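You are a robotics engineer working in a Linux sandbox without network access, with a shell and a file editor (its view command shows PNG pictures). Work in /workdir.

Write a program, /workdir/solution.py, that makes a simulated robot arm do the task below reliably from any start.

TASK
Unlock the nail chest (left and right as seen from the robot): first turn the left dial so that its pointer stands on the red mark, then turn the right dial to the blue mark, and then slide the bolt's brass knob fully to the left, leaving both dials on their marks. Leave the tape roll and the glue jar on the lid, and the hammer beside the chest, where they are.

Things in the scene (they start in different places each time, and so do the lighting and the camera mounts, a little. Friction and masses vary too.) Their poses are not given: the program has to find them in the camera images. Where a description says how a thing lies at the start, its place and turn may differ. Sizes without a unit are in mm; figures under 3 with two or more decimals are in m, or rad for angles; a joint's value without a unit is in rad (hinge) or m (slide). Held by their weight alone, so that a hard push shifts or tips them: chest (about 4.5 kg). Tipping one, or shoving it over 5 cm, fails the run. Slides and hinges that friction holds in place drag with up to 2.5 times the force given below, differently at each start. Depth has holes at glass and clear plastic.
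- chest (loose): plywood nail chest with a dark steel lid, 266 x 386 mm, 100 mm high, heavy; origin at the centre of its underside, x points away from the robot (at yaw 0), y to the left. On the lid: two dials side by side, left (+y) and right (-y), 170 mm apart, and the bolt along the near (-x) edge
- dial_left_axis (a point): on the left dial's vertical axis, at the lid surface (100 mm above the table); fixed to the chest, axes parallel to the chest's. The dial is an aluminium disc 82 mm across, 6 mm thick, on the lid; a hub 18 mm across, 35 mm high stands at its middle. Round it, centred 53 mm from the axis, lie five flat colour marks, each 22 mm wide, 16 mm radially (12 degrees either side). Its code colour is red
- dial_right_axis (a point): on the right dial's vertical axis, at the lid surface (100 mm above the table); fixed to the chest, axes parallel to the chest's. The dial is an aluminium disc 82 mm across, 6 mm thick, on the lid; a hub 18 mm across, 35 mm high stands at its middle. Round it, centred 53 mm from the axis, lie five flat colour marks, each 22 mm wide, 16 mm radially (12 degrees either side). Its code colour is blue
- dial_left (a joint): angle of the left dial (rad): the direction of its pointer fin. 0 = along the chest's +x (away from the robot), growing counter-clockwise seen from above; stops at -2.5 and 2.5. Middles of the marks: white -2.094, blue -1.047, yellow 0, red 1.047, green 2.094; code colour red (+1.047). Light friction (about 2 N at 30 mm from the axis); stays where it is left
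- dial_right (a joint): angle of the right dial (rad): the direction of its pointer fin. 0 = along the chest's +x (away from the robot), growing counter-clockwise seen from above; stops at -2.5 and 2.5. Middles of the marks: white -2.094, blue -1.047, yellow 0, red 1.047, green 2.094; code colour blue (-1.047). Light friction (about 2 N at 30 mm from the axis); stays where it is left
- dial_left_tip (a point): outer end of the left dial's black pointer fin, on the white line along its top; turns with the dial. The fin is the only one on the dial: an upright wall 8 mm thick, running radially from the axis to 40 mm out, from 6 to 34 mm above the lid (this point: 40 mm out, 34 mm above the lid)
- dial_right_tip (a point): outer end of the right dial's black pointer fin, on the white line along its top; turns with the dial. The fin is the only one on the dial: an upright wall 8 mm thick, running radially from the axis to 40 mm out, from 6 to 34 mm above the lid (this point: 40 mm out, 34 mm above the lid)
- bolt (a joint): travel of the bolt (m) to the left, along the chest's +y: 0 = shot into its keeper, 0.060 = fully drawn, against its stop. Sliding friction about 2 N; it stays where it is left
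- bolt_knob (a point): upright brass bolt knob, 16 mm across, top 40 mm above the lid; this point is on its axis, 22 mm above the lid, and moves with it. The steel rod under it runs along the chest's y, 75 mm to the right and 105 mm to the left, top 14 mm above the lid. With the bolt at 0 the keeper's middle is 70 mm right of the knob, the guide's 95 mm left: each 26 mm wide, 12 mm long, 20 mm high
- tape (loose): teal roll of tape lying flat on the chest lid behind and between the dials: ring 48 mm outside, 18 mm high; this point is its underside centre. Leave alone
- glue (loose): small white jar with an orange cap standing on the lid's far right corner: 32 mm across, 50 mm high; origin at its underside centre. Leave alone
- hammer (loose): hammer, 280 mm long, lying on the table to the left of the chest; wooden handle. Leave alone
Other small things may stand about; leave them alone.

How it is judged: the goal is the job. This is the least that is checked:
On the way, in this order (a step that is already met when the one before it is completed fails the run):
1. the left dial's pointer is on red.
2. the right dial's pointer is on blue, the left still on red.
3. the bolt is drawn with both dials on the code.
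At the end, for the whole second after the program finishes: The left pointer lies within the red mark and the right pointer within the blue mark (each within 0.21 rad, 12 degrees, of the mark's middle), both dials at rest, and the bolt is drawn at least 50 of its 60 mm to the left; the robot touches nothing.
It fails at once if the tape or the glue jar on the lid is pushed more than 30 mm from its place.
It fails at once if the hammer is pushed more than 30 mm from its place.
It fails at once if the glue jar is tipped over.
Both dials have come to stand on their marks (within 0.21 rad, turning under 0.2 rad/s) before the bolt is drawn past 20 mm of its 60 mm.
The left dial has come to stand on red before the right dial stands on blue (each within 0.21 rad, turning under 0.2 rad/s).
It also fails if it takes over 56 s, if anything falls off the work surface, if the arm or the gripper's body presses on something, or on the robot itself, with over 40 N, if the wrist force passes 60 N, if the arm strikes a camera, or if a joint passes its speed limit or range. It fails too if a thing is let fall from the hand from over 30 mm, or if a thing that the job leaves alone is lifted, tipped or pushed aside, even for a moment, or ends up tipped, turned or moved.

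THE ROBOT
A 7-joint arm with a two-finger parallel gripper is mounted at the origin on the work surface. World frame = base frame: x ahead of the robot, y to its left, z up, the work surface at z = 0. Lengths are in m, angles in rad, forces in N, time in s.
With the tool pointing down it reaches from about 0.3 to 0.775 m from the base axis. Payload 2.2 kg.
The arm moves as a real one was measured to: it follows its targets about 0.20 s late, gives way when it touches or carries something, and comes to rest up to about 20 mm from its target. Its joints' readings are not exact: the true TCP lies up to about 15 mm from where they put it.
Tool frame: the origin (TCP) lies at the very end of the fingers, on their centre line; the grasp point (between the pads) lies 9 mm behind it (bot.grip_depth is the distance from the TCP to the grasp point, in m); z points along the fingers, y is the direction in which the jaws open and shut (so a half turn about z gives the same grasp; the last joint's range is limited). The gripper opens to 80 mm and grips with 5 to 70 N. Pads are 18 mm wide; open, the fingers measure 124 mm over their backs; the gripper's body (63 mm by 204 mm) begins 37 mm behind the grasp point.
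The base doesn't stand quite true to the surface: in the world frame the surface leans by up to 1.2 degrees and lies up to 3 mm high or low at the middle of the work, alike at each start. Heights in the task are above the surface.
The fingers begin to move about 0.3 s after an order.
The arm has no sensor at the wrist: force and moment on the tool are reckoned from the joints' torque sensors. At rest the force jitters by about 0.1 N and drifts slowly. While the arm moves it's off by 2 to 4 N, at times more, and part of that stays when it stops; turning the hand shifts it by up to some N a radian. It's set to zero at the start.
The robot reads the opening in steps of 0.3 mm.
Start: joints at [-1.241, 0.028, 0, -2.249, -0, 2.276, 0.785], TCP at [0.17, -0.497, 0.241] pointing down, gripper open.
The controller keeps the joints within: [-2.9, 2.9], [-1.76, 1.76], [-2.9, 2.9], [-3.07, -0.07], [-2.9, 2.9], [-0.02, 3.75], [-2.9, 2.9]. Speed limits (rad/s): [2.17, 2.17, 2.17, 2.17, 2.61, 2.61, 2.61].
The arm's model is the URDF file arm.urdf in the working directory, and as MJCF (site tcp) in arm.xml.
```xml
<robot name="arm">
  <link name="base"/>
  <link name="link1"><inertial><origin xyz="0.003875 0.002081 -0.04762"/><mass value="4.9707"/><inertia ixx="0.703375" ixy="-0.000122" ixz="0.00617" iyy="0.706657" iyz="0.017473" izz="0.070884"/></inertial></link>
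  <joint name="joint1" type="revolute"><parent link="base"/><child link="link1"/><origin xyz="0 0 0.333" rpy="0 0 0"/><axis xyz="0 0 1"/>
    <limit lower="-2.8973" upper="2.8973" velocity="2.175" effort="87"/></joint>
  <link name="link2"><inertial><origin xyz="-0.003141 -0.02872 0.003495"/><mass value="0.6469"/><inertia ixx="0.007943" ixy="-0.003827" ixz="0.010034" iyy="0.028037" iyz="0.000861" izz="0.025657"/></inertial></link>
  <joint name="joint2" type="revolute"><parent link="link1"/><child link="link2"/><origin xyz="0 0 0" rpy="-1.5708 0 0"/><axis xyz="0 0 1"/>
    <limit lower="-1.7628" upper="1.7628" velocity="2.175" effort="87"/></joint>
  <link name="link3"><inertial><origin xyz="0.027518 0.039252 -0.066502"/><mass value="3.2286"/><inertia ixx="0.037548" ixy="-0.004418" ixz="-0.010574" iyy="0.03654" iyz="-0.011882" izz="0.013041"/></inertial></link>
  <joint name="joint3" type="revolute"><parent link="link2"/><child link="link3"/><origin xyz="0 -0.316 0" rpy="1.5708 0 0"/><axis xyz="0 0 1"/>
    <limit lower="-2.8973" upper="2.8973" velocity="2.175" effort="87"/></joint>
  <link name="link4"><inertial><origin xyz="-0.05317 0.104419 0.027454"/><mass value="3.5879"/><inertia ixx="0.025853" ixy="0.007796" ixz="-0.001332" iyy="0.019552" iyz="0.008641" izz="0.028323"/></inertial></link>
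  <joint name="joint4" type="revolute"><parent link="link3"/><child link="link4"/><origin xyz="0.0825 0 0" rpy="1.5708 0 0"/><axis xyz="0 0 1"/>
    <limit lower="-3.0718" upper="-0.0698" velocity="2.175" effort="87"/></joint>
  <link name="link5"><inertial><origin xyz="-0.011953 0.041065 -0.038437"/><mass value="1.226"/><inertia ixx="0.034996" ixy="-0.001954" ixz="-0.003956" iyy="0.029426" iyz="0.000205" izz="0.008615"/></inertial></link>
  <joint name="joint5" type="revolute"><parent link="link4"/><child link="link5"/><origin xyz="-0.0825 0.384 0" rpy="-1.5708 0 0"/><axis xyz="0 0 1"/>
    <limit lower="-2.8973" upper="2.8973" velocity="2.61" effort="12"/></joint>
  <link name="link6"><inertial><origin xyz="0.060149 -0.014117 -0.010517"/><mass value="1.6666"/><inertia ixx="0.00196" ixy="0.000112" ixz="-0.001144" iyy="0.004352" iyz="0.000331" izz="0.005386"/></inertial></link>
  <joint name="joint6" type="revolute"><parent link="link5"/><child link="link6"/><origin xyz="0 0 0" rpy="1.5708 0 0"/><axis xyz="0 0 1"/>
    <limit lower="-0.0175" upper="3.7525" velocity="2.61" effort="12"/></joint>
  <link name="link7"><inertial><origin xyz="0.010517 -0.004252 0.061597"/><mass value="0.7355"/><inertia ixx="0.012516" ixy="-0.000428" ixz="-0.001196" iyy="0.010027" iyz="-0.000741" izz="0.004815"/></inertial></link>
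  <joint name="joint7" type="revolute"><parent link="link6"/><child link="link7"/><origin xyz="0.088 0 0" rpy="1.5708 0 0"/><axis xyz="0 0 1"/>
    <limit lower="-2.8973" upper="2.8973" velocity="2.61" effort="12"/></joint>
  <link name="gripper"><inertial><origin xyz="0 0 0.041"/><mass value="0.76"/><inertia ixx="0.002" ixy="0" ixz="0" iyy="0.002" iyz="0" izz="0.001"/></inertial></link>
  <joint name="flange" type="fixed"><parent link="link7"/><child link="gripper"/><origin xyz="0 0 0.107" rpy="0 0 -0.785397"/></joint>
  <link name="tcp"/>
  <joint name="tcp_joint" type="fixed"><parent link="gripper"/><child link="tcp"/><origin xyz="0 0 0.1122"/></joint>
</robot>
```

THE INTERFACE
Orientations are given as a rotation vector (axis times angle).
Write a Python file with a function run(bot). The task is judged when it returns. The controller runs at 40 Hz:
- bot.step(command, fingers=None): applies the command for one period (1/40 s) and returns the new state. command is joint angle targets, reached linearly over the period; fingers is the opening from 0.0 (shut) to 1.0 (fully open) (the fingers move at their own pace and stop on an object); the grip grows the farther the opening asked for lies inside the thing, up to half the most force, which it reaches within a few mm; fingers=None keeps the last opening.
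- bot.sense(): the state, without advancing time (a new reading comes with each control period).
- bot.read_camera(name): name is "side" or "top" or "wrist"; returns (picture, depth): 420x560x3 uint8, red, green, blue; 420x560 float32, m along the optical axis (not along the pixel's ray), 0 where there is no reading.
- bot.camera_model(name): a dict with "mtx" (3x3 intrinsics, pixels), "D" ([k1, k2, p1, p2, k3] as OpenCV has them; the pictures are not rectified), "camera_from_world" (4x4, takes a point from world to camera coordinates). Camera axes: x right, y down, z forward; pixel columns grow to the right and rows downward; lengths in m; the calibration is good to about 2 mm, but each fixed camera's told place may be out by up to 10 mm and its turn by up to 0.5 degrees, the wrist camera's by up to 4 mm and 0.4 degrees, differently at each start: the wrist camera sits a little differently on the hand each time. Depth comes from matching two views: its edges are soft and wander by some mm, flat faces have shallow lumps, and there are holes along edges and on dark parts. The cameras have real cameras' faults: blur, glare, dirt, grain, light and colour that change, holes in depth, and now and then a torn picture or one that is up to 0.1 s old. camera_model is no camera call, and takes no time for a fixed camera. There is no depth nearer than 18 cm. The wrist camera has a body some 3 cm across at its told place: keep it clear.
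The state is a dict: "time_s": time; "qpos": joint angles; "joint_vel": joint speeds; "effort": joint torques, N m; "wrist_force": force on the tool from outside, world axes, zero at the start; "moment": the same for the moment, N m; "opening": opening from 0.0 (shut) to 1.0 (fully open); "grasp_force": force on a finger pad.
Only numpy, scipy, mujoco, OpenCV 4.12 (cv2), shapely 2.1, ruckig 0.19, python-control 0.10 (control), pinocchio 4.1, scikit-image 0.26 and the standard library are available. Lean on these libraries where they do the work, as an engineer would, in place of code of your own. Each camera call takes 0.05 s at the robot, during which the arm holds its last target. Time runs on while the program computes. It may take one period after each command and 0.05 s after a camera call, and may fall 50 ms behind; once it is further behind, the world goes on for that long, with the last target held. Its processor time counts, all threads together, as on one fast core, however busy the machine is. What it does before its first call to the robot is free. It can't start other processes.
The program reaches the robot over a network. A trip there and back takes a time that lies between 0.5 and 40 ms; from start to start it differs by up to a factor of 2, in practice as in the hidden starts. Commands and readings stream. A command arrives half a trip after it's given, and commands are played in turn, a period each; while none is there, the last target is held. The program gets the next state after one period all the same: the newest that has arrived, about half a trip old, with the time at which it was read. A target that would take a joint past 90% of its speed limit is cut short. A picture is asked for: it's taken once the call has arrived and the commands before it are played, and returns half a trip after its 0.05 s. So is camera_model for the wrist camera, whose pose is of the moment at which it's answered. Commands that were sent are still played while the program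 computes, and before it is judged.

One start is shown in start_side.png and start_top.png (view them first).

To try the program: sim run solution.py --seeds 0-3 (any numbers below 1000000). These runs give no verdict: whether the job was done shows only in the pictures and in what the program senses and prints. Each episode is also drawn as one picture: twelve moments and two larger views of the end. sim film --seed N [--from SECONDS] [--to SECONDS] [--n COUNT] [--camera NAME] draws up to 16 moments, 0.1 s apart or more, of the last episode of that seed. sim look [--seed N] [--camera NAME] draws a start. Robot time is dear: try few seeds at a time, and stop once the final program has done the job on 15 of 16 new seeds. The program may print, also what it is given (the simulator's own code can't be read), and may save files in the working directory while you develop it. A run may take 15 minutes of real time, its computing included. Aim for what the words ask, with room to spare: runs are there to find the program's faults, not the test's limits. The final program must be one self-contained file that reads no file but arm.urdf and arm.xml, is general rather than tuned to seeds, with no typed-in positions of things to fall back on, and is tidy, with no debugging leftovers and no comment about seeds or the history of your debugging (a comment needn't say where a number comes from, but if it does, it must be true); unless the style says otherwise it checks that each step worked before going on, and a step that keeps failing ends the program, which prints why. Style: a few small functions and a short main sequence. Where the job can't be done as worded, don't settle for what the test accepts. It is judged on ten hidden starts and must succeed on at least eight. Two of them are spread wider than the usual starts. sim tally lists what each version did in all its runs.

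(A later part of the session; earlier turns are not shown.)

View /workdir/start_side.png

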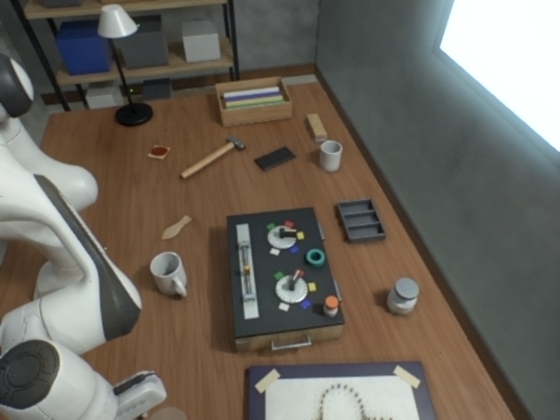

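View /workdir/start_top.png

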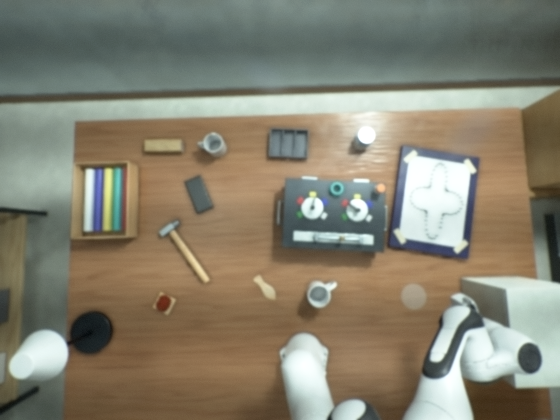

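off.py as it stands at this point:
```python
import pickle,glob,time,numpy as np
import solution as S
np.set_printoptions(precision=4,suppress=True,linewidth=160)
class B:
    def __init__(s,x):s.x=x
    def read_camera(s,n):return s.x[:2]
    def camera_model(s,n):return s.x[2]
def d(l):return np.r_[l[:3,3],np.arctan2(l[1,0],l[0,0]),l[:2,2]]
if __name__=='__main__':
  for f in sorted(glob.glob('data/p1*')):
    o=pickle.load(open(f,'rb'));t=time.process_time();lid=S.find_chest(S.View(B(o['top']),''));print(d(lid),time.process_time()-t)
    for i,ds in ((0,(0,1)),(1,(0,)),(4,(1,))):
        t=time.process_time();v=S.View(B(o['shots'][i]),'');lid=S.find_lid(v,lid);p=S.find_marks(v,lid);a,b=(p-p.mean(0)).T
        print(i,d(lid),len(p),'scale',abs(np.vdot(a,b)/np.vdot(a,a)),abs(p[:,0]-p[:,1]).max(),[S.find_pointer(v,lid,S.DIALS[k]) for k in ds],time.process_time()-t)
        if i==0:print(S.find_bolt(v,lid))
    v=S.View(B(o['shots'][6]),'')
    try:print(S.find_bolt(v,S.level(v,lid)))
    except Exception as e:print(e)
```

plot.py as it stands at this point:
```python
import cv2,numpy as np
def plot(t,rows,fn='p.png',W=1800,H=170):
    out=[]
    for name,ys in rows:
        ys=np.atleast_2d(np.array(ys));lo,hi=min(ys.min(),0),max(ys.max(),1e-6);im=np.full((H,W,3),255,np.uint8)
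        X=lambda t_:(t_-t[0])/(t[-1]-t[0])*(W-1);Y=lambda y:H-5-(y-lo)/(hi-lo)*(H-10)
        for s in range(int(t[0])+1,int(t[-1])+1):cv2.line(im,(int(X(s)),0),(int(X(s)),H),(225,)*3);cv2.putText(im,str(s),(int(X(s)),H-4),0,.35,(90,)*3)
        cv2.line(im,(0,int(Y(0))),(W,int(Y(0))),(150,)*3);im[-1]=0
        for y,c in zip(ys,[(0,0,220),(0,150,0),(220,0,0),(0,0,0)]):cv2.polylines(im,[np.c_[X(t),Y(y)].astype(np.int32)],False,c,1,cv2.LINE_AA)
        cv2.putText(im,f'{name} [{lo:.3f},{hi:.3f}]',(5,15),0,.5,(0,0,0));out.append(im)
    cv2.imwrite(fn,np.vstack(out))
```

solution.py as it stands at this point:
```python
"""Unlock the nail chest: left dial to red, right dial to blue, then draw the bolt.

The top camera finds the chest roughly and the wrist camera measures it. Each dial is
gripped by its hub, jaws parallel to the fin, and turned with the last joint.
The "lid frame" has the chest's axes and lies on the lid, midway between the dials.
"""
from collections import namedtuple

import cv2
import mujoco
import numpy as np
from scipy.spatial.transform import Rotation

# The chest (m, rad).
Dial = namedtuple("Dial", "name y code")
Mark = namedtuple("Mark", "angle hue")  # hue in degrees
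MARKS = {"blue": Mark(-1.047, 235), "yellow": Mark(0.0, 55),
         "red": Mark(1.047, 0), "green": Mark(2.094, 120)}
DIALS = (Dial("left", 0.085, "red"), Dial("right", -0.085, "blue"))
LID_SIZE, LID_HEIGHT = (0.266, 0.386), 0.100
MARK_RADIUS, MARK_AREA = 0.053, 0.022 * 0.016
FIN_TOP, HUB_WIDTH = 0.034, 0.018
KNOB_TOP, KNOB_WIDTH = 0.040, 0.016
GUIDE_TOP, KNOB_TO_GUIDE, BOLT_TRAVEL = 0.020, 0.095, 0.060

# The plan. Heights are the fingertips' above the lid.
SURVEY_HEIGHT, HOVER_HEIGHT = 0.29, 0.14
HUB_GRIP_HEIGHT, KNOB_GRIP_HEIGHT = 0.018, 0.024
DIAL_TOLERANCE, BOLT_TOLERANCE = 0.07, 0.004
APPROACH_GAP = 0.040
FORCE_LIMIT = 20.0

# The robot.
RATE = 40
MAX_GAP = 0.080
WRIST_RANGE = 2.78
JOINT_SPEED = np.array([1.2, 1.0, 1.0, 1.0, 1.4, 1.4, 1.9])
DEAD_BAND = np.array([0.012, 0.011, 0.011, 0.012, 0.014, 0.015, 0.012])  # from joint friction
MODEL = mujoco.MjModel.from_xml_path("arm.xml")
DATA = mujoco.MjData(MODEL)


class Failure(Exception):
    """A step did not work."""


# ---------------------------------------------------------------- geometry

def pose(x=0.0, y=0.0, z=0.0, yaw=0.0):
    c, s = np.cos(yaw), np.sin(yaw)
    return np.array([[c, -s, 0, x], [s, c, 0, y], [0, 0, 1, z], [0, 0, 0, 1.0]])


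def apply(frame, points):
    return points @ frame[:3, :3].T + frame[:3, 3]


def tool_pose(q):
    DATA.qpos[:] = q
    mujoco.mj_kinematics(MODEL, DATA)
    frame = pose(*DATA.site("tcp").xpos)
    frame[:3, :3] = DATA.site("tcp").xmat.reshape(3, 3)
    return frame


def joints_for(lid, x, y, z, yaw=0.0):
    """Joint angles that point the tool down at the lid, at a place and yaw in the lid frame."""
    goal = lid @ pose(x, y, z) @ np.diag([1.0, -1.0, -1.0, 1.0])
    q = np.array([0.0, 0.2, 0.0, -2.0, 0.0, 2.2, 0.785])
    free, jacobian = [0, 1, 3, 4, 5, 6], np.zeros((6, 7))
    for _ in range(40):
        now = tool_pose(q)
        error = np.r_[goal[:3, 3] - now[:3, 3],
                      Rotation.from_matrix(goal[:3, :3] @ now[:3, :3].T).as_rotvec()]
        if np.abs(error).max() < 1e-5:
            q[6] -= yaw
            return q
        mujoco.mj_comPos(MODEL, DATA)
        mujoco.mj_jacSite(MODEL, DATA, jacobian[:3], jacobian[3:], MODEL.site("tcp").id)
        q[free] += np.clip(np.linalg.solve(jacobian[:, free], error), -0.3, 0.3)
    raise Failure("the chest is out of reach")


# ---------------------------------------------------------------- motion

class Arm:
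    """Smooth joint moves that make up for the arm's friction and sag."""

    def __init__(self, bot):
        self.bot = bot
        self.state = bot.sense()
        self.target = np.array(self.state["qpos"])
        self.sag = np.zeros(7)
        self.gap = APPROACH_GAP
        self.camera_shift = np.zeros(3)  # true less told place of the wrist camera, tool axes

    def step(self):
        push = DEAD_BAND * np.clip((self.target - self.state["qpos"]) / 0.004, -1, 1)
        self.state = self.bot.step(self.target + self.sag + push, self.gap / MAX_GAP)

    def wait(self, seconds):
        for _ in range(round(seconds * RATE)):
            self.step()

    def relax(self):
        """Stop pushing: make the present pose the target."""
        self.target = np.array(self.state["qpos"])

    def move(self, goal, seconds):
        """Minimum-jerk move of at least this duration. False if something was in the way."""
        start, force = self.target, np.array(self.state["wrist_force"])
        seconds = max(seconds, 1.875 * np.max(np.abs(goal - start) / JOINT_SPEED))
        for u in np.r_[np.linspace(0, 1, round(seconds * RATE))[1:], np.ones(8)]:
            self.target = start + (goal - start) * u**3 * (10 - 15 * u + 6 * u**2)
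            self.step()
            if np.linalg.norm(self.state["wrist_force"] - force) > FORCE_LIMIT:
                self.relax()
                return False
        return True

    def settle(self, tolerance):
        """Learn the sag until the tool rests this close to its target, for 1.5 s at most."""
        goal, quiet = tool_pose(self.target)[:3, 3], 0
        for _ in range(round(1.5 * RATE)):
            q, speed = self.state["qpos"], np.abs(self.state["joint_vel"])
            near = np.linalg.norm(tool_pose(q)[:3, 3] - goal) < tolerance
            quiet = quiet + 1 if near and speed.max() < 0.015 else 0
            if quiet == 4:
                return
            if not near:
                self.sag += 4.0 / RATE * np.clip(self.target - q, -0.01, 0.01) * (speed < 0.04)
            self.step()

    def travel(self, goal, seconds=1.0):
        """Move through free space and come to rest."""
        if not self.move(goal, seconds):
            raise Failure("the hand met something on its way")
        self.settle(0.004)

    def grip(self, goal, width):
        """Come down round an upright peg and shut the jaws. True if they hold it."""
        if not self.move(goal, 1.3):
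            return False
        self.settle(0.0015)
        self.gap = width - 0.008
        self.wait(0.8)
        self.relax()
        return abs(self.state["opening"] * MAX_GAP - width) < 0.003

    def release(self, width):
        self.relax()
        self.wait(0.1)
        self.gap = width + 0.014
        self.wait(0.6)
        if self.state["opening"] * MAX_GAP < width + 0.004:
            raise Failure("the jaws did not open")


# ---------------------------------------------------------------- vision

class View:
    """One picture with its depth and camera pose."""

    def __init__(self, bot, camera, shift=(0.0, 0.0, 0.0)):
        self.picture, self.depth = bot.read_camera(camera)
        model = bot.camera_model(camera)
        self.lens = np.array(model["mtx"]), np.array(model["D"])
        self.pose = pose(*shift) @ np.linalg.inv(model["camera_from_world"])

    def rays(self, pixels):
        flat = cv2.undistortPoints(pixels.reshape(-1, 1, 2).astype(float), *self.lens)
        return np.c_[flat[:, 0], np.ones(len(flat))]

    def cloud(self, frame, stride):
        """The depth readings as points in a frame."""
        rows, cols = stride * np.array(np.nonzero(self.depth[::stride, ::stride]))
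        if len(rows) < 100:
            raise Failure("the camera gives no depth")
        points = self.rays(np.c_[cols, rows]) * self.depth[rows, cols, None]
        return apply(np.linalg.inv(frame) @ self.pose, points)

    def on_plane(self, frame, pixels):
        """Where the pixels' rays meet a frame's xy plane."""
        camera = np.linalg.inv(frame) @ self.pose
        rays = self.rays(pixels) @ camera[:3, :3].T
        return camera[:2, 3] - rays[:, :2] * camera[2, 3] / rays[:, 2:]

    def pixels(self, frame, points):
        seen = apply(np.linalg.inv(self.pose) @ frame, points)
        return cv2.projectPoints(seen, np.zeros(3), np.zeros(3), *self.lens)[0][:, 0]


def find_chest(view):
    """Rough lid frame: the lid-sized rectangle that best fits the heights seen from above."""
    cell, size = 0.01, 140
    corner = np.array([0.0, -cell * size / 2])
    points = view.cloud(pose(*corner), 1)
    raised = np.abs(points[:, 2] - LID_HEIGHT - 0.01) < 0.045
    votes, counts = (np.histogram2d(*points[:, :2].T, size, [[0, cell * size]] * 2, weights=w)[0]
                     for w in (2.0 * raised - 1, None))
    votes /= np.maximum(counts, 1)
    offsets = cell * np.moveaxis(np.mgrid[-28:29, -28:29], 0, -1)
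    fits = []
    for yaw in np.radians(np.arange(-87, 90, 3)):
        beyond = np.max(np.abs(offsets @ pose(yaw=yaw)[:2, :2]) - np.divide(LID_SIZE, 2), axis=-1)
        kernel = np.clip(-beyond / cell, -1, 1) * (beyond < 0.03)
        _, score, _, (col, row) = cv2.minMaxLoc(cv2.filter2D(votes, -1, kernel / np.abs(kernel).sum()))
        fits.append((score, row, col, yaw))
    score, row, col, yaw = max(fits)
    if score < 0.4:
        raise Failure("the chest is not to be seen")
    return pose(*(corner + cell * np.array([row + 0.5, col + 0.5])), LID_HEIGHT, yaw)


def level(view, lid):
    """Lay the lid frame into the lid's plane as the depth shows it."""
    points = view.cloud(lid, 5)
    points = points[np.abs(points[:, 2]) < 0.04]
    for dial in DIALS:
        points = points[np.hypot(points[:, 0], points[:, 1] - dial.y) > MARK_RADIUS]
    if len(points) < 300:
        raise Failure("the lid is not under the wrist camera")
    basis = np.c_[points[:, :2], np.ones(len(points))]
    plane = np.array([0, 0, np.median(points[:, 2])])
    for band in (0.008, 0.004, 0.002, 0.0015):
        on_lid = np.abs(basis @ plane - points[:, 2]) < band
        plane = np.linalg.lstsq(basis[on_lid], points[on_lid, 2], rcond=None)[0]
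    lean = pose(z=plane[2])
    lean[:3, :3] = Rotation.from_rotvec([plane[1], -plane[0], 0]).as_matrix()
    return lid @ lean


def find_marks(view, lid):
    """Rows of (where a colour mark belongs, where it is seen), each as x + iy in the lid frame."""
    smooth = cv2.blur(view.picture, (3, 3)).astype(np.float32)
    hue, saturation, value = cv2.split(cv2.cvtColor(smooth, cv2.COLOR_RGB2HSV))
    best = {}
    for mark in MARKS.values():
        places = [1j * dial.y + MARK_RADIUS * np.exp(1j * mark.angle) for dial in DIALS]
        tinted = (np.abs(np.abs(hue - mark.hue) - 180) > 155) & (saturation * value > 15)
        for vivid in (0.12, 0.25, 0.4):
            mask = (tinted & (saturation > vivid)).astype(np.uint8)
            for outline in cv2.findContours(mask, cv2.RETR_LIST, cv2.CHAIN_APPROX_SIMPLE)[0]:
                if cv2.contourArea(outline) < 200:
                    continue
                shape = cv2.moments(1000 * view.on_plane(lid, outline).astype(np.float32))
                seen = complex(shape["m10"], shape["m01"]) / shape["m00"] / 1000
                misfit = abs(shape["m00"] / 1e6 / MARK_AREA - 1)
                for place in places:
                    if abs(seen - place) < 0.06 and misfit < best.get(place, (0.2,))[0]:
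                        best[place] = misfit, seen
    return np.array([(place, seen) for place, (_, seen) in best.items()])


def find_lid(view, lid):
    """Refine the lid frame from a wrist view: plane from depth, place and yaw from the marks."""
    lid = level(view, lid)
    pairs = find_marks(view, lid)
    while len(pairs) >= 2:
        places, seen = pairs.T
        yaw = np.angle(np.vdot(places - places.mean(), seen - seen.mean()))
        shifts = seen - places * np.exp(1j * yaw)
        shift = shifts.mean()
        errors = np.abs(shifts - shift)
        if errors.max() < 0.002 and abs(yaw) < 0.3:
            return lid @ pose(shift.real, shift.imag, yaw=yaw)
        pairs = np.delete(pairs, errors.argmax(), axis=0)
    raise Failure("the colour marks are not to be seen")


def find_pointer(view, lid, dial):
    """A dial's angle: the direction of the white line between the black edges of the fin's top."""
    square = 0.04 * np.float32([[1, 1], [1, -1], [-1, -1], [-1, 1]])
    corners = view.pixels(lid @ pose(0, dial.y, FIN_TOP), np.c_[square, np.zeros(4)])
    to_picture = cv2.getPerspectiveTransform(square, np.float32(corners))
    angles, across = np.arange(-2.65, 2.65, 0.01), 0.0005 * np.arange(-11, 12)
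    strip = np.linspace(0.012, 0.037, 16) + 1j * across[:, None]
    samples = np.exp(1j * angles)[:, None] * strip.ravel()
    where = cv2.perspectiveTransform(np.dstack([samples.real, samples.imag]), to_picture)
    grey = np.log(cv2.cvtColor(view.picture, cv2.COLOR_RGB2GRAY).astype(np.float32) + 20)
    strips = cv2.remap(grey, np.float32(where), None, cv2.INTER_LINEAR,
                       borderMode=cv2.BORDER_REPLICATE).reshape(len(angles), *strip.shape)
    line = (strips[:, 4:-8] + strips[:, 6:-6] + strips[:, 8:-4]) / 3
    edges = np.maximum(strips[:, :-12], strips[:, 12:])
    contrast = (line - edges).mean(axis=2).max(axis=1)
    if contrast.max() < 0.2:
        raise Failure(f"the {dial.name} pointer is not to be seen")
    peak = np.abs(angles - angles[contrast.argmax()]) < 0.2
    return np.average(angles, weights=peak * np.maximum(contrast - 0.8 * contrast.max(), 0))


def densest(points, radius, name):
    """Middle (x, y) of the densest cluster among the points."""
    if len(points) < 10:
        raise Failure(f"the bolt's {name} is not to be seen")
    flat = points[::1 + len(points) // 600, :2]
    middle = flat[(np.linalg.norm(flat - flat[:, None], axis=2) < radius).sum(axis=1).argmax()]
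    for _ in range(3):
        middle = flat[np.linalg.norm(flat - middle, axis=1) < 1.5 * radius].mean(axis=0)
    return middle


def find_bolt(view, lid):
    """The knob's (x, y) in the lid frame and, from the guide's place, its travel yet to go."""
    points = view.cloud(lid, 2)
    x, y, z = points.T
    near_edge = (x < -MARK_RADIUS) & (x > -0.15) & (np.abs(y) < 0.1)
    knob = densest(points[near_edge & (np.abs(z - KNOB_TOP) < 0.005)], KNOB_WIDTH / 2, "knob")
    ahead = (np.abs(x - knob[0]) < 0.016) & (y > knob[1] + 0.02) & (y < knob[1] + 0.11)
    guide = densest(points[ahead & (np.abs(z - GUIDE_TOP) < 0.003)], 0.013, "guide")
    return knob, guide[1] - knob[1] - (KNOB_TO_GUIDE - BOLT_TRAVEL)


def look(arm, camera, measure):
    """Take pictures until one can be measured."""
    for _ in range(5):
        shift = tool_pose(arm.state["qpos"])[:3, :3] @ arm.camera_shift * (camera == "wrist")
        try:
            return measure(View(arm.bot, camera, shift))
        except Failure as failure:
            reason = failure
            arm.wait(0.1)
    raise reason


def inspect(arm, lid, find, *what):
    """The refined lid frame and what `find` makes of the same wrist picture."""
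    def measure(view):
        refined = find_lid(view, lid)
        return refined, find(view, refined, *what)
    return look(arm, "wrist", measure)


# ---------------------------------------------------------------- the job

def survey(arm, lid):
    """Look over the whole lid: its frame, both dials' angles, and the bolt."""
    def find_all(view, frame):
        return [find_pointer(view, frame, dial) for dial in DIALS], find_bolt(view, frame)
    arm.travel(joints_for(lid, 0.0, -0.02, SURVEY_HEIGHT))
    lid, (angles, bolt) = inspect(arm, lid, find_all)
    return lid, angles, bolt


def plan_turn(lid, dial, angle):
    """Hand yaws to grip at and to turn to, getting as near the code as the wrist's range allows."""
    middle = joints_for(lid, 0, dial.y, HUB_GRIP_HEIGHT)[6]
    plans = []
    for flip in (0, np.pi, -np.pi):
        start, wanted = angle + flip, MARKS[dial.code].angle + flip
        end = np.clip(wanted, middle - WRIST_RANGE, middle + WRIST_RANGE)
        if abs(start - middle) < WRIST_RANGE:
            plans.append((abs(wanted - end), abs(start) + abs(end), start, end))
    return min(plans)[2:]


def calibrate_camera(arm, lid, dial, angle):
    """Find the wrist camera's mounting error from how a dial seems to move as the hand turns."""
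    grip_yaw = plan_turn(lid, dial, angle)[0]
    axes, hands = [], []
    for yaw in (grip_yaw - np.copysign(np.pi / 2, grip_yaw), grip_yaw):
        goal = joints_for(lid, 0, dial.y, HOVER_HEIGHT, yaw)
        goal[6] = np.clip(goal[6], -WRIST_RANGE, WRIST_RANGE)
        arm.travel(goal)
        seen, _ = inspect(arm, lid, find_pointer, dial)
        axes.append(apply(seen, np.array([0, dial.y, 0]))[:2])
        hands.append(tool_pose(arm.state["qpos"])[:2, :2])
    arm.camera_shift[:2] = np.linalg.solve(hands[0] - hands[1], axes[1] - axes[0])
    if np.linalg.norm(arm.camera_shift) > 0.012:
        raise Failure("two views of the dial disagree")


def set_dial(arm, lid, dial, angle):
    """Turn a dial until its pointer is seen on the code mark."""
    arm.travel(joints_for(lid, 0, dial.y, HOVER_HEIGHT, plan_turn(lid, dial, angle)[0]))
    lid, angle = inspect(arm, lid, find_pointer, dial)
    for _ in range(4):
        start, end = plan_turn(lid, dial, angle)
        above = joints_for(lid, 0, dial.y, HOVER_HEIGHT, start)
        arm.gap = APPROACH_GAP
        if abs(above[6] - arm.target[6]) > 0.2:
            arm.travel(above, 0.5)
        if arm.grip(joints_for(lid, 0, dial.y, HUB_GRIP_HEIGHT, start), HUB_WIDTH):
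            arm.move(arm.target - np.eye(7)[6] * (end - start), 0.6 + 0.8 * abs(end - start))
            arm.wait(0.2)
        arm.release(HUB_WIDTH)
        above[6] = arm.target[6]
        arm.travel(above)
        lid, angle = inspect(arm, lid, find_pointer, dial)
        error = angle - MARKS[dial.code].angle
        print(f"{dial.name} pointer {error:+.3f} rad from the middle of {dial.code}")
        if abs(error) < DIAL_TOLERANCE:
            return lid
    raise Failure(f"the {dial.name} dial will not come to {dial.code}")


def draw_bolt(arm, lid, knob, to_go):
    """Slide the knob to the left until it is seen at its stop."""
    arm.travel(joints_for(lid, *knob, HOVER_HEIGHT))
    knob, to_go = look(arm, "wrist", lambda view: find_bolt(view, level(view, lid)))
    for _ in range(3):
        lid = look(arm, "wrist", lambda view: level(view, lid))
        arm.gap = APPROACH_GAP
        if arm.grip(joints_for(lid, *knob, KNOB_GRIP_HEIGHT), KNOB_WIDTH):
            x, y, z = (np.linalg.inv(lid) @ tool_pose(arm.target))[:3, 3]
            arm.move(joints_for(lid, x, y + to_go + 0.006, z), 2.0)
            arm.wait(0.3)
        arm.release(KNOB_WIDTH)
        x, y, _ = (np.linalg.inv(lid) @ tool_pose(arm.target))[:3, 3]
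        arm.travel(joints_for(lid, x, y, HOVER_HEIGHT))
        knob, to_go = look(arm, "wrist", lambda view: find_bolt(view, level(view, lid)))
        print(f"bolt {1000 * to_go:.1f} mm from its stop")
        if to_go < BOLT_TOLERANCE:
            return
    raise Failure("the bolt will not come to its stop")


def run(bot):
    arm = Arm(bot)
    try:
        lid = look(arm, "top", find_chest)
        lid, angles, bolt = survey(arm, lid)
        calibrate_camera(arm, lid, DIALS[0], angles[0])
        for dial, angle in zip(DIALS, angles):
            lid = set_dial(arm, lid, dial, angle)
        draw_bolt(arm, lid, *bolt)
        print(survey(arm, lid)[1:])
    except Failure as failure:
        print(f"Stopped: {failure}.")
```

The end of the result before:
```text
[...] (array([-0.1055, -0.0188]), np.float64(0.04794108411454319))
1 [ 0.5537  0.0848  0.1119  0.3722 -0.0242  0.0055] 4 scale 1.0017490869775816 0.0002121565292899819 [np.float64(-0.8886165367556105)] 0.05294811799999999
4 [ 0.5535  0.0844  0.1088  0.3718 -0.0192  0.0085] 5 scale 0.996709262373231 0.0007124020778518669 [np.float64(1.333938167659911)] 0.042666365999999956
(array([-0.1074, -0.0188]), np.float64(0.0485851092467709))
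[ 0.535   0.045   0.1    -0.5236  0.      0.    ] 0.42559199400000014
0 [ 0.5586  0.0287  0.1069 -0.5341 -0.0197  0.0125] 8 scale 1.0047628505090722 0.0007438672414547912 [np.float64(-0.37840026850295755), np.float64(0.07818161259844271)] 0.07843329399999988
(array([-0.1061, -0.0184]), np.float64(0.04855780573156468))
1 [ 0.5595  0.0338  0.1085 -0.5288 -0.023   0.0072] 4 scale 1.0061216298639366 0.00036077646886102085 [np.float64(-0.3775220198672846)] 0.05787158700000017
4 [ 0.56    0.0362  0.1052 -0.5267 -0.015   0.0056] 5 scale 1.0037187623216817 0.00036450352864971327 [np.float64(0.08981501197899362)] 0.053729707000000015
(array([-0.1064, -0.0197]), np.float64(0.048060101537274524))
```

```bash
cd /workdir; cat > off2.py <<'E'
from off import *
for f in sorted(glob.glob('data/p1*')):
    o=pickle.load(open(f,'rb'));lid=S.find_chest(S.View(B(o['top']),''))
    for i,k in ((0,0),(1,0),(2,0),(3,0),(0,1),(4,1),(5,1)):
        v=S.View(B(o['shots'][i]),'')
        if i in(0,1,4):lid=S.find_lid(v,lid)
        p=S.find_marks(v,lid);y=S.DIALS[k].y;p=p[abs(p[:,0]-1j*y)<.06];a,b=(p-p.mean(0)).T;g=np.vdot(a,b)/np.vdot(a,a)
        ax=p[:,1].mean()+g*(1j*y-p[:,0].mean());w=S.apply(lid,np.array([ax.real,ax.imag,0]));c=v.pose[:3,3]
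        print(i,len(p),c+(w-c)/abs(g),round(abs(g),4),round(d(lid)[3]+np.angle(g),4),round(abs(b-g*a).max(),4),o['shots'][i][3]['qpos'])
E
python3 off2.py
```

```text
0 4 [0.5233 0.1587 0.1098] 1.0015 0.366 0.0003 [ 0.1219 -0.062   0.0156 -1.9996  0.      1.9413  0.7392]
1 4 [0.5229 0.164  0.1111] 1.0017 0.3722 0.0002 [ 0.2773  0.0612  0.0147 -2.2097 -0.      2.2487  0.8663]
2 4 [0.5225 0.166  0.1113] 1.0039 0.3757 0.0002 [ 0.2951  0.1525 -0.001  -2.2608 -0.      2.4174  0.881 ]
3 2 [0.523  0.1627 0.1102] 0.9964 0.3741 0.0 [ 0.2947  0.1521 -0.0029 -2.2608 -0.      2.4126 -0.722 ]
0 4 [ 0.5837 -0.0011  0.1085] 0.9889 0.366 0.0011 [ 0.1219 -0.062   0.0156 -1.9996  0.      1.9413  0.7392]
4 4 [0.5843 0.0055 0.1093] 0.9966 0.3705 0.0007 [-0.0225  0.0836  0.0013 -2.1735 -0.      2.256   1.3646]
5 3 [0.5846 0.0071 0.1102] 1.0008 0.3795 0.0008 [-0.0225  0.1781  0.0013 -2.2256 -0.      2.4017  1.3635]
0 4 [0.6021 0.1018 0.1087] 1.0054 -0.5344 0.0002 [ 0.0358  0.003   0.0142 -1.9476  0.      1.9539  1.34  ]
1 4 [0.6026 0.1071 0.1103] 1.0061 -0.5288 0.0001 [ 0.1635  0.26    0.014  -1.9715 -0.      2.2099  1.4653]
2 4 [0.6024 0.1089 0.1101] 1.0076 -0.526 0.0001 [ 0.1796  0.3465 -0.0011 -2.0007  0.      2.3473  1.4798]
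3 3 [0.6053 0.104  0.1097] 1.0038 -0.531 0.0002 [ 0.1802  0.3465 -0.0032 -2.0008  0.      2.3477 -0.1222]
0 4 [ 0.5153 -0.0447  0.1078] 1.0024 -0.534 0.0002 [ 0.0358  0.003   0.0142 -1.9476  0.      1.9539  1.34  ]
4 4 [ 0.5173 -0.0377  0.1062] 1.0056 -0.5257 0.0001 [-0.08    0.0054  0.0016 -2.2994 -0.      2.3055  2.0217]
5 4 [ 0.5175 -0.0355  0.1056] 1.0042 -0.5263 0.0004 [-0.0801  0.1149  0.0016 -2.3456  0.      2.459   2.0206]
```

```bash
cd /workdir; python3 - <<'E'
s=open('solution.py').read()
s=s.replace('SURVEY_HEIGHT, HOVER_HEIGHT = 0.29, 0.14','SURVEY_HEIGHT, HOVER_HEIGHT, AIM_HEIGHT = 0.29, 0.14, 0.065')
s=s.replace('''def find_pointer(''','''def recentre(view, lid):
    """Shift the lid frame onto the marks of a view that is too close for depth."""
    pairs = find_marks(view, lid)
    shifts = [seen - place for place, seen in pairs if abs(seen - place) < 0.01]
    if not shifts:
        raise Failure("the colour marks are not to be seen from close by")
    return lid @ pose(np.median(np.real(shifts)), np.median(np.imag(shifts)))


def find_pointer(''')
s=s.replace('''        if abs(above[6] - arm.target[6]) > 0.2:
            arm.travel(above, 0.5)
''','''        arm.travel(joints_for(lid, 0, dial.y, AIM_HEIGHT, start), 0.8)
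        lid = look(arm, "wrist", lambda view: recentre(view, lid))
''')
s=s.replace("self.move(goal, 1.3)","self.move(goal, 0.9)")
s=s.replace('''        if arm.grip(joints_for(lid, *knob''','''        arm.travel(joints_for(lid, *knob, AIM_HEIGHT), 0.8)
        if arm.grip(joints_for(lid, *knob''')
open('solution.py','w').write(s)
E
cat > rec_tail.py <<'E'

import pickle
_run=run
class _Rec:
    def __init__(s,b):s.b=b;s.log=[];s.shots=[];s.arm=None
    def sense(s):return s.b.sense()
    def step(s,c,f=None):
        r=s.b.step(c,f);s.log.append((s.arm.target.copy(),c,r));return r
    def read_camera(s,n):s.p=s.b.read_camera(n);return s.p
    def camera_model(s,n):
        c=s.b.camera_model(n);s.shots.append((*s.p,c,s.b.sense(),s.arm.camera_shift.copy()));return c
_init=Arm.__init__
def _i(self,bot):_init(self,bot);bot.arm=self
Arm.__init__=_i
def run(bot):
    r=_Rec(bot)
    try:_run(r)
    finally:
        import time;n='data/r_%d.pkl'%(int(r.shots[0][0].sum())%1000000);print(n,'shift',r.arm.camera_shift.round(4),'shots',len(r.shots))
        pickle.dump(dict(log=r.log,shots=r.shots),open(n,'wb'))
E
cat > ana.py <<'E'
import sys,cv2
from off import *
from plot import plot
import os
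f=sys.argv[1] if len(sys.argv)>1 else max(glob.glob('data/r_*'),key=os.path.getmtime)
o=pickle.load(open(f,'rb'));L=o['log'];g=lambda k:np.array([l[2][k] for l in L])
t=g('time_s');q=g('qpos');P=np.array([S.tool_pose(x)[:3,3] for x in q]);R=np.array([S.tool_pose(l[0])[:3,3] for l in L])
plot(t,[('pos',np.clip(P-[.4,0,0],-.2,1).T),('err mm',np.clip((P-R).T*1e3,-10,10)),('q7',q[:,6]),('F',g('wrist_force').T),('M',g('moment').T),('gap,grip',[g('opening')*80,g('grasp_force')])])
s=[cv2.resize(x[0][...,::-1],None,fx=.7,fy=.7) for x in o['shots']];s+=[0*s[0]]*(-len(s)%5)
cv2.imwrite('m.png',np.vstack([np.hstack(s[i:i+5]) for i in range(0,len(s),5)]))
E
cat solution.py rec_tail.py > rec.py; sim run rec.py --seeds 8; python3 ana.py
```

View /workdir/m.png

View /workdir/p.png

```text
seed 8: stopped at 56.00 s: out of time (56.0 s, 0.15 s of it while the program computed)
  peaks (forces smoothed over 0.04 s; joint_speed as a share of its limit): {'wrist_N': 16.01, 'joint_speed': 0.74}
  printed:
    left pointer -0.070 rad from the middle of red
    left pointer -0.015 rad from the middle of red
    right pointer +0.931 rad from the middle of blue
    right pointer +0.033 rad from the middle of blue
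    data/r_891693.pkl shift [0.0071 0.0008 0.    ] shots 16
seed 8 drawn, picture: /workdir/pics/film_4_8.png
1 run
```

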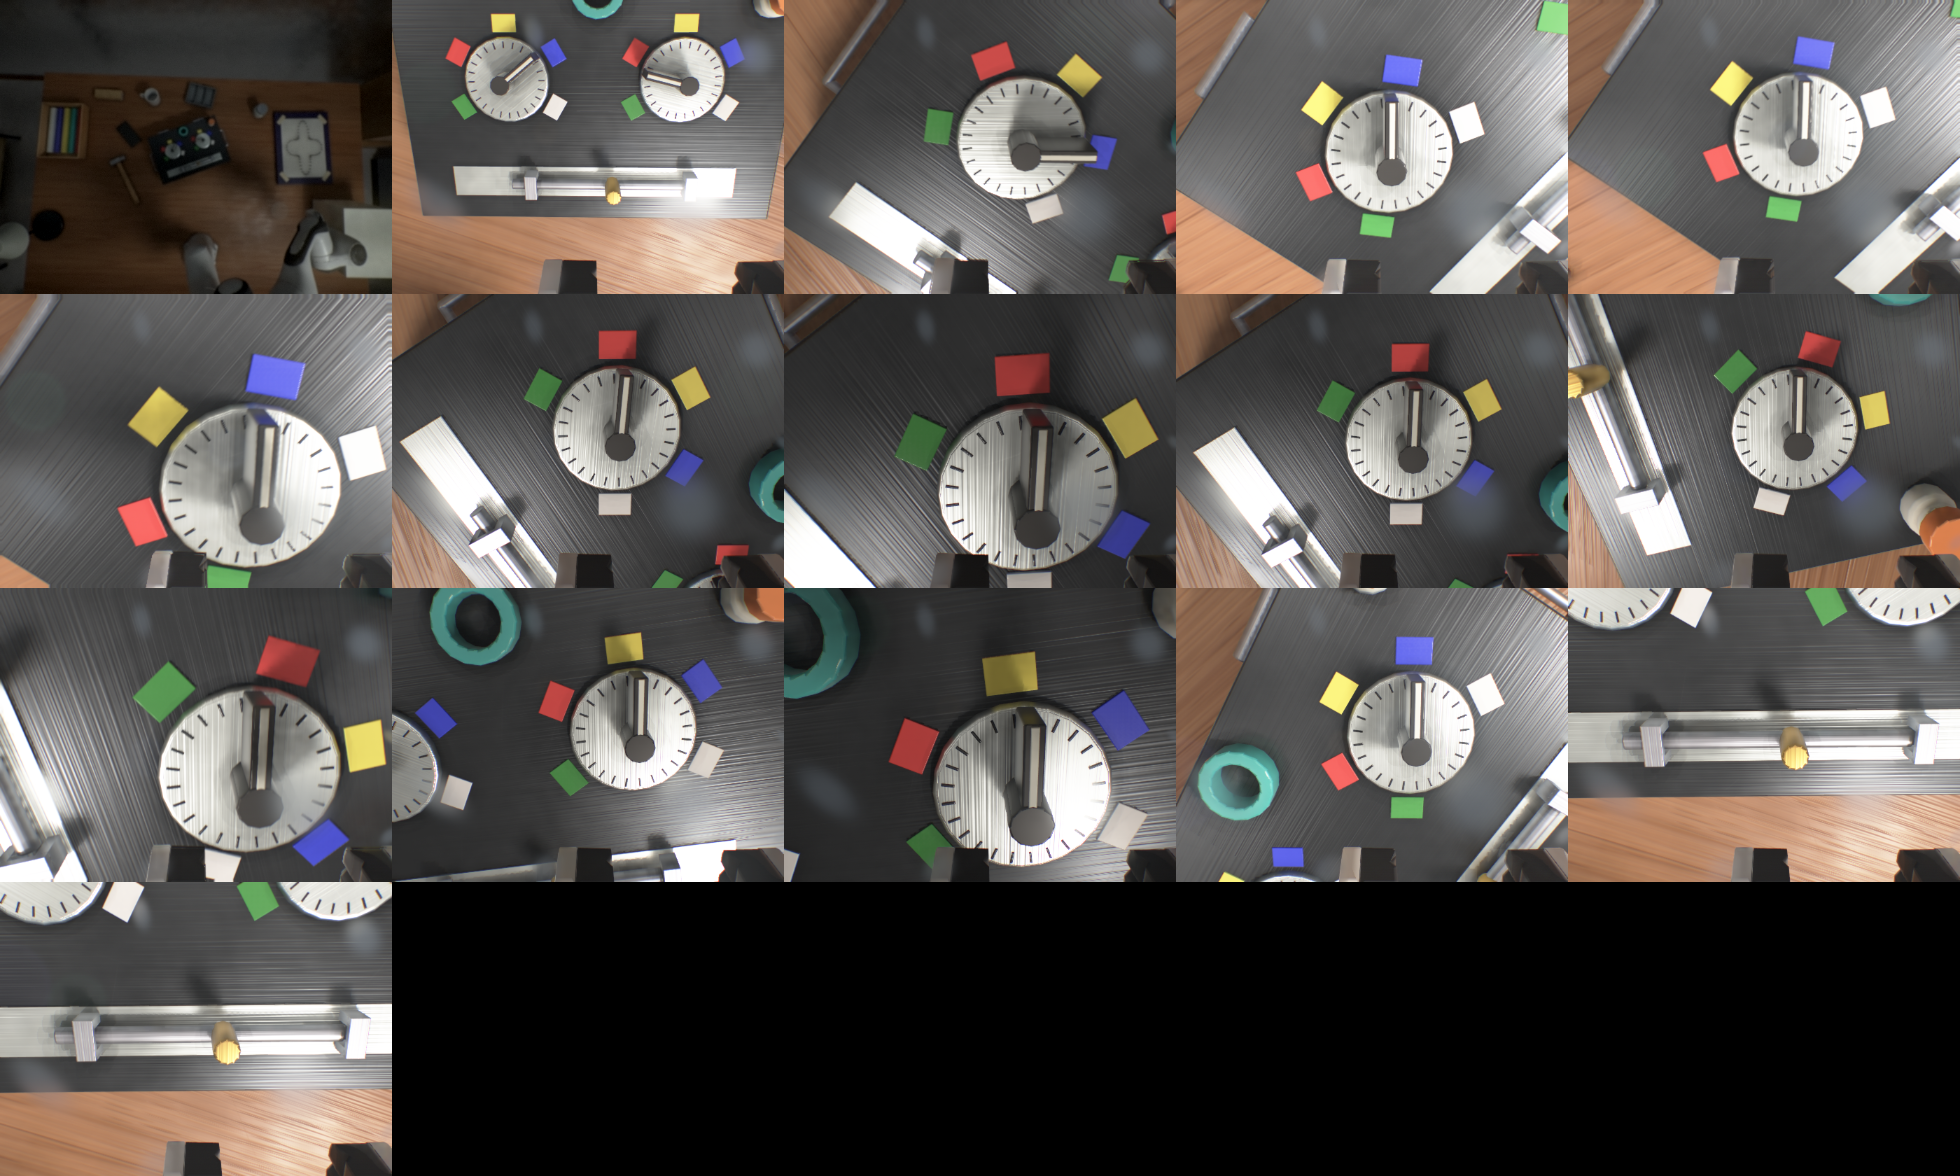

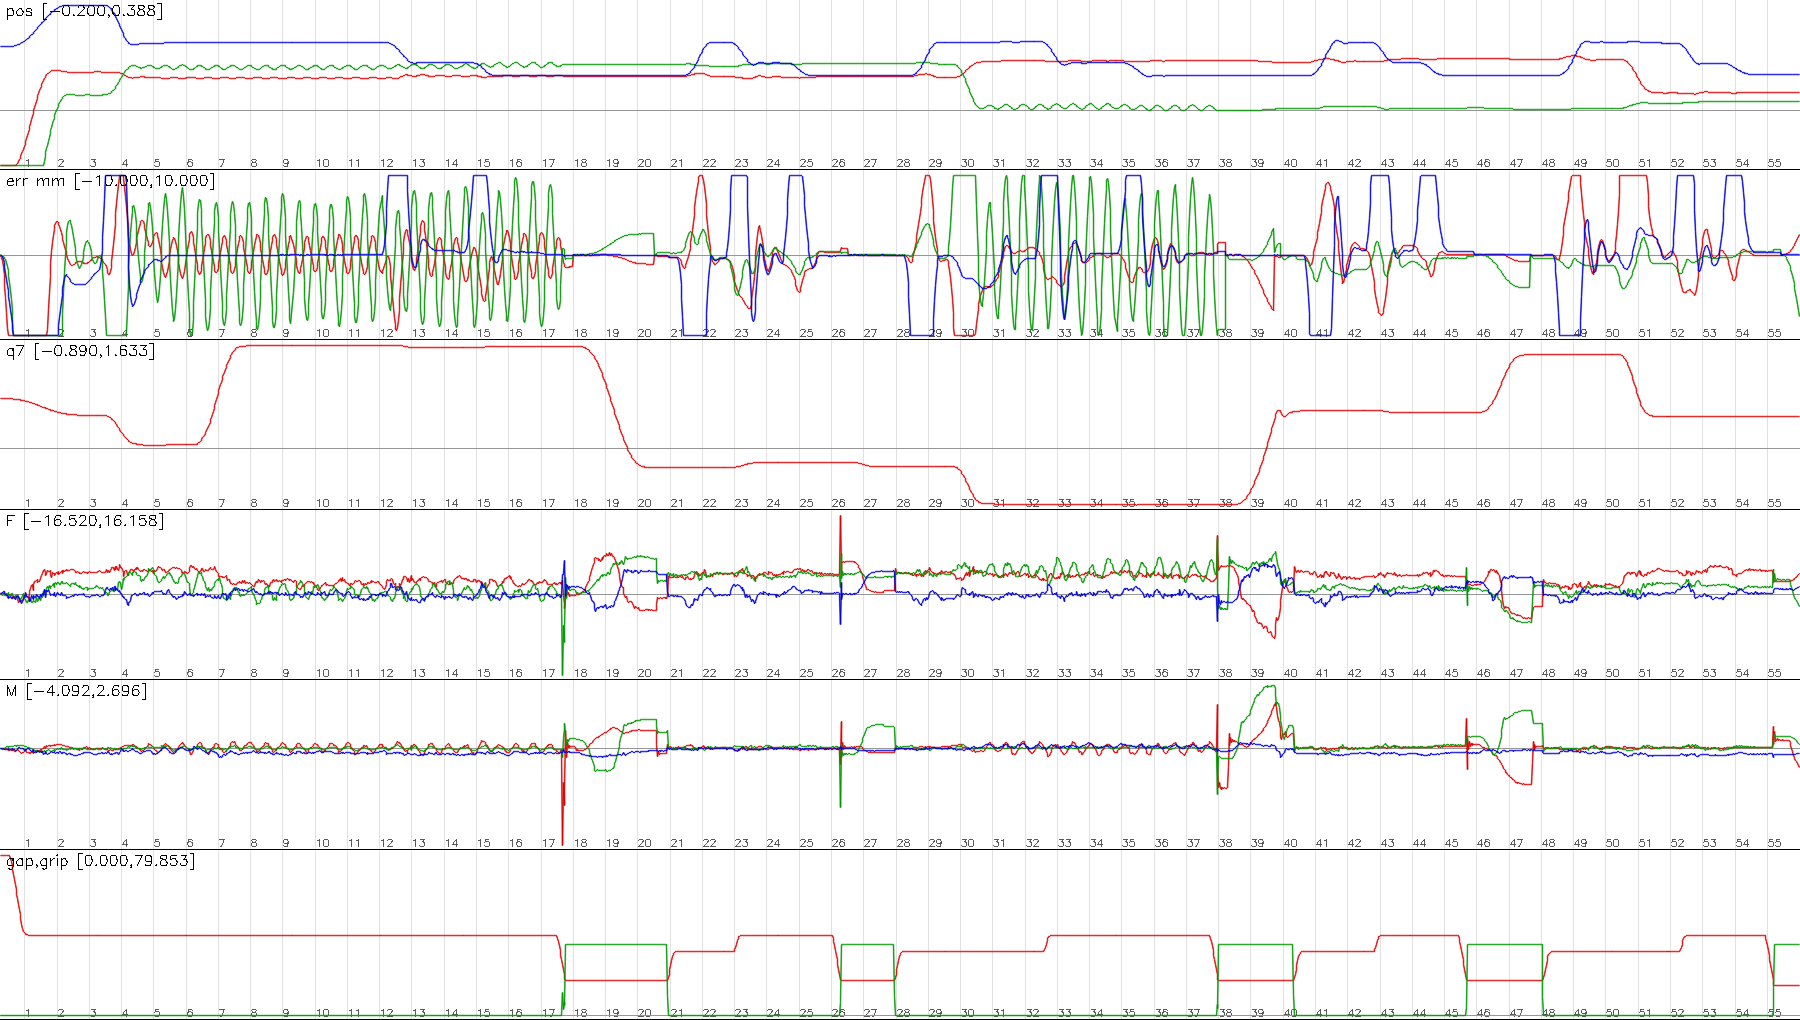

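```bash
cd /workdir; cat > plant.py <<'E'
import mujoco,numpy as np,pickle,glob
class Plant:
    def __init__(s,p,q):
        s.m=mujoco.MjModel.from_xml_path('arm.xml');s.m.opt.gravity[:]=0;s.m.opt.timestep=.005;s.m.opt.integrator=3
        s.kp=np.exp(p[:7]);s.m.dof_damping[:]=s.kp*np.exp(p[7:14]);s.m.dof_frictionloss[:]=s.kp*np.exp(p[14:21]);s.b=p[21:28]*.02;s.delay=p[28]*.1
        s.m.dof_solimp[:,:2]=.999;s.m.dof_solref[:,0]=.01
        s.d=mujoco.MjData(s.m);s.d.qpos[:]=q;s.c=[q.copy()]*12
    def step(s,c):
        s.c=s.c[1:]+[np.array(c)]
        for k in range(5):
            x=10+(k+1)/5-s.delay*40;i=int(x);u=s.c[i]+(s.c[min(i+1,11)]-s.c[i])*(x-i)
            s.d.qfrc_applied[:]=s.kp*(u-s.b-s.d.qpos);mujoco.mj_step(s.m,s.d)
        return s.d.qpos.copy()
def logs():
    o=[pickle.load(open(f,'rb'))['log'] for f in ('data/p1_508_67.pkl','data/r_891693.pkl')];o[1]=[l for l in o[1] if l[2]['time_s']<17];return o
def res(p):
    r=[]
    for L in LG:
        P=Plant(p,L[0][2]['qpos']);t=L[0][2]['time_s'];c0=L[0][1]
        for _,c,s in L:
            for _ in range(int(round((s['time_s']-t)*40))-1):P.step(c0)
            t=s['time_s'];c0=c;r.append(P.step(c)-s['qpos'])
    return np.r_[np.ravel(r)*1e3,(p-p0)*3]
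p0=np.r_[np.log([100,150,100,80,35,25,20]),np.log([.16]*7),np.log([.015]*7),0,-.7,0,.4,0,-.2,0,.4]
if __name__=='__main__':
    from scipy.optimize import least_squares
    from multiprocessing import Pool
    LG=logs();pool=Pool(4)
    def jac(p):
        R=pool.map(res,[p]+[p+.02*e for e in np.eye(len(p))]);return (np.array(R[1:])-R[0]).T/.02
    r=least_squares(res,p0,jac,max_nfev=25);p=r.x;np.set_printoptions(precision=4,suppress=True)
    print(np.exp(p[:21]).reshape(3,7),p[21:28]*.02,p[28]*.1,r.fun[:-29].reshape(-1,7).std(0));np.save('data/plant.npy',p)
E
time OMP_NUM_THREADS=1 python3 plant.py
```

```text
[[1927.0659  138.4419  743.0487  227.1977   18.476   172.6389  146.0729]
 [   0.0904    0.1649    0.086     0.1527    0.1361    0.1129    0.1193]
 [   0.0156    0.011     0.0239    0.0157    0.0168    0.0203    0.0152]] [-0.0003 -0.0132 -0.0022  0.0079  0.0031 -0.0042 -0.0035] 0.09192532443754378 [4.6097 8.1088 5.7478 9.8129 0.8895 4.9849 4.9376]

real	0m23.887s
user	1m13.650s
sys	0m0.541s
```

```bash
cd /workdir; python3 - <<'E'
s=open('plant.py').read()
s=s.replace("s.kp=np.exp(p[:7]);s.m.dof_damping[:]=s.kp*np.exp(p[7:14]);s.m.dof_frictionloss[:]=s.kp*np.exp(p[14:21]);s.b=p[21:28]*.02;s.delay=p[28]*.1",
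"e=np.exp(p);s.kp=e[0]*np.array([40,30,50,25,35,25,10.]);s.m.dof_damping[:]=e[1]*np.array([4,6,5,5,3,2,1.]);s.kx=np.repeat([750*e[2],15*e[3]],3);s.dx=np.repeat([37*e[4],2*e[5]],3);s.m.dof_frictionloss[:]=e[6:13];s.b=p[13:20];s.delay=p[20]*.1;s.J=np.zeros((6,7));s.m.dof_damping[:]*=e[21:28]")
s=s.replace("s.d.qfrc_applied[:]=s.kp*(u-s.b-s.d.qpos);mujoco.mj_step(s.m,s.d)","mujoco.mj_step1(s.m,s.d);J=s.J;mujoco.mj_jacBody(s.m,s.d,J[:3],J[3:],8);e=u-s.d.qpos;s.d.qfrc_applied[:]=s.kp*e+J.T@(s.kx*(J@e)-s.dx*(J@s.d.qvel))+s.b;mujoco.mj_step2(s.m,s.d)")
s=s.replace(s[s.index("p0=np.r_"):s.index("if __name__")],"p0=np.r_[np.zeros(6),np.log([.8,.8,.7,.8,.4,.4,.3]),np.zeros(7),.5,np.zeros(7)]\n")
s=s.replace("np.exp(p[:21]).reshape(3,7),p[21:28]*.02,p[28]*.1,r.fun[:-29]","np.exp(p[:6]),np.exp(p[6:13]),p[13:20],p[20]*.1,np.exp(p[21:]),r.fun[:-28]")
open('plant.py','w').write(s)
E
time OMP_NUM_THREADS=1 python3 plant.py
```

```text
[1.0968 0.8913 0.5141 0.9649 0.8622 0.9395] [0.879  1.1353 0.7907 0.896  0.8834 0.6701 0.3767] [-0.0539  1.9002  0.0089 -1.5626 -0.1141 -0.307   0.043 ] 0.08266483988040374 [1.6304 1.3278 1.5512 1.4954 1.1586 1.478  1.5314] [0.6027 1.6024 0.2808 1.1932 0.115  0.8761 0.3267]

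real	0m22.673s
user	1m7.731s
sys	0m0.442s
```

```bash
cd /workdir; python3 - <<'E'
s=open('solution.py').read()
a=s.index('class Arm:');b=s.index('    def travel(')
s=s[:a]+'''class Arm:
    """Smooth joint moves. The arm is springy, so commands lead the target by enough to
    carry the hand's sag and to overcome the joints' friction."""

    def __init__(self, bot):
        self.bot = bot
        self.state = bot.sense()
        self.target = np.array(self.state["qpos"])
        self.push = np.zeros(7)  # extra torque, as a share of each joint's friction
        self.gap = APPROACH_GAP
        self.camera_shift = np.zeros(3)  # true less told place of the wrist camera, tool axes

    def step(self):
        jacobian = wrist_jacobian(self.target)
        stiffness = np.diag(JOINT_STIFFNESS) + jacobian.T * HAND_STIFFNESS @ jacobian
        torque = JOINT_FRICTION * self.push + SAG_FORCE * jacobian[2]
        command = self.target + np.linalg.solve(stiffness, torque)
        self.state = self.bot.step(command, self.gap / MAX_GAP)

    def wait(self, seconds):
        for _ in range(round(seconds * RATE)):
            self.step()

    def relax(self):
        """Stop pushing: make the present pose the target."""
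        self.target, self.push = np.array(self.state["qpos"]), np.zeros(7)

    def move(self, goal, seconds):
        """Minimum-jerk move of at least this duration. False if something was in the way."""
        start, force = self.target, np.array(self.state["wrist_force"])
        seconds = max(seconds, 1.875 * np.max(np.abs(goal - start) / JOINT_SPEED))
        self.push = 0.9 * np.clip((goal - self.state["qpos"]) / 0.002, -1, 1)
        for u in np.r_[np.linspace(0, 1, round(seconds * RATE))[1:], np.ones(round(LAG * RATE))]:
            self.target = start + (goal - start) * u**3 * (10 - 15 * u + 6 * u**2)
            self.step()
            if np.linalg.norm(self.state["wrist_force"] - force) > FORCE_LIMIT:
                self.relax()
                return False
        return True

    def settle(self, tolerance):
        """Push stuck joints harder until the tool rests this near its target, 1.5 s at most."""
        goal, quiet = tool_pose(self.target)[:3, 3], 0
        for _ in range(round(1.5 * RATE)):
            q, stuck = self.state["qpos"], np.abs(self.state["joint_vel"]) < 0.012
            near = np.linalg.norm(tool_pose(q)[:3, 3] - goal) < tolerance
            quiet = quiet + 1 if near and stuck.all() else 0
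            if quiet == 4:
                break
            if near:
                self.push *= 0.9
            else:
                error = np.clip((self.target - q) / 0.004, -1, 1)
                rate = np.where(self.push * np.sign(error) < 0.6, 8.0, 1.5)
                self.push = np.clip(self.push + rate / RATE * error * stuck, -2, 2)
            self.step()
        self.push = np.zeros(7)

'''+s[b:]
s=s.replace('''DEAD_BAND = np.array([0.012, 0.011, 0.011, 0.012, 0.014, 0.015, 0.012])  # from joint friction
''','''LAG = 0.2
# Stiffness, friction and sag (N, m, rad), rounded from a fit to recorded free moves.
JOINT_STIFFNESS = np.array([44, 33, 55, 27, 38, 27, 11.0])
HAND_STIFFNESS = np.array([390, 390, 390, 14.5, 14.5, 14.5])
JOINT_FRICTION = np.array([0.88, 1.13, 0.79, 0.9, 0.8, 0.67, 0.38])
SAG_FORCE = 3.3
''')
s=s.replace('''def joints_for(''','''def wrist_jacobian(q):
    jacobian = np.zeros((6, 7))
    tool_pose(q)
    mujoco.mj_comPos(MODEL, DATA)
    mujoco.mj_jacBody(MODEL, DATA, jacobian[:3], jacobian[3:], MODEL.body("gripper").id)
    return jacobian


def joints_for(''')
open('solution.py','w').write(s)
E
cat > ctl.py <<'E'
import numpy as np,pickle,plant,solution as S
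np.set_printoptions(precision=2,suppress=True,linewidth=160)
p0=np.load('data/plant.npy')
plant.LG=[pickle.load(open('data/p1_536_43.pkl','rb'))['log']];print('holdout mrad',plant.res(p0)[:-28].reshape(-1,7).std(0))
rng=np.random.default_rng(0)
class Bot:
    def __init__(s,p):s.P=plant.Plant(p,np.array([-1.241,.028,0,-2.249,0,2.276,.785]));s.t=0;s.w=3.3*rng.uniform(.85,1.15)
    def sense(s):return dict(qpos=s.P.d.qpos.copy(),joint_vel=s.P.d.qvel+rng.normal(0,.003,7),wrist_force=np.zeros(3))
    def step(s,c,f):s.P.b=-s.w*S.wrist_jacobian(s.P.d.qpos)[2];s.P.step(c);s.t+=.025;return s.sense()
E=[];T=[]
for k in range(30):
    p=p0.copy();p[6:13]+=rng.uniform(-.3,.3,7);p[20]=rng.uniform(.6,1.2);b=Bot(p);a=S.Arm(b);lid=S.pose(rng.uniform(.5,.65),rng.uniform(-.1,.1),.1,rng.uniform(-.5,.5));e=[];t=[]
    for g,sec,tol in [((0,0,.29),1,.008),((0,.085,.14,1),1,.004),((0,.085,.14,-.5),1,.004),((0,.085,.065,-.5),.8,.004),((0.001,.087,.018,-.5),.9,.0015)]:
        t0=b.t;q=S.joints_for(lid,*g);a.move(q,sec);t1=b.t;a.settle(tol);t.append(b.t-t1);a.wait(.4);e.append(1e3*np.linalg.norm((S.tool_pose(q)-S.tool_pose(a.state['qpos']))[:3,3]))
    E.append(e);T.append(t)
print(np.mean(E,0),np.max(E,0),np.mean(T,0),np.max(T,0))
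E
python3 ctl.py
```

```text
holdout mrad [0.51 2.02 0.2  1.84 0.11 1.   0.29]
[2.45 1.67 1.15 1.59 0.79] [4.2  2.83 2.32 3.82 1.38] [0.27 0.74 0.24 0.59 0.66] [0.7  1.05 0.25 0.75 0.88]
```

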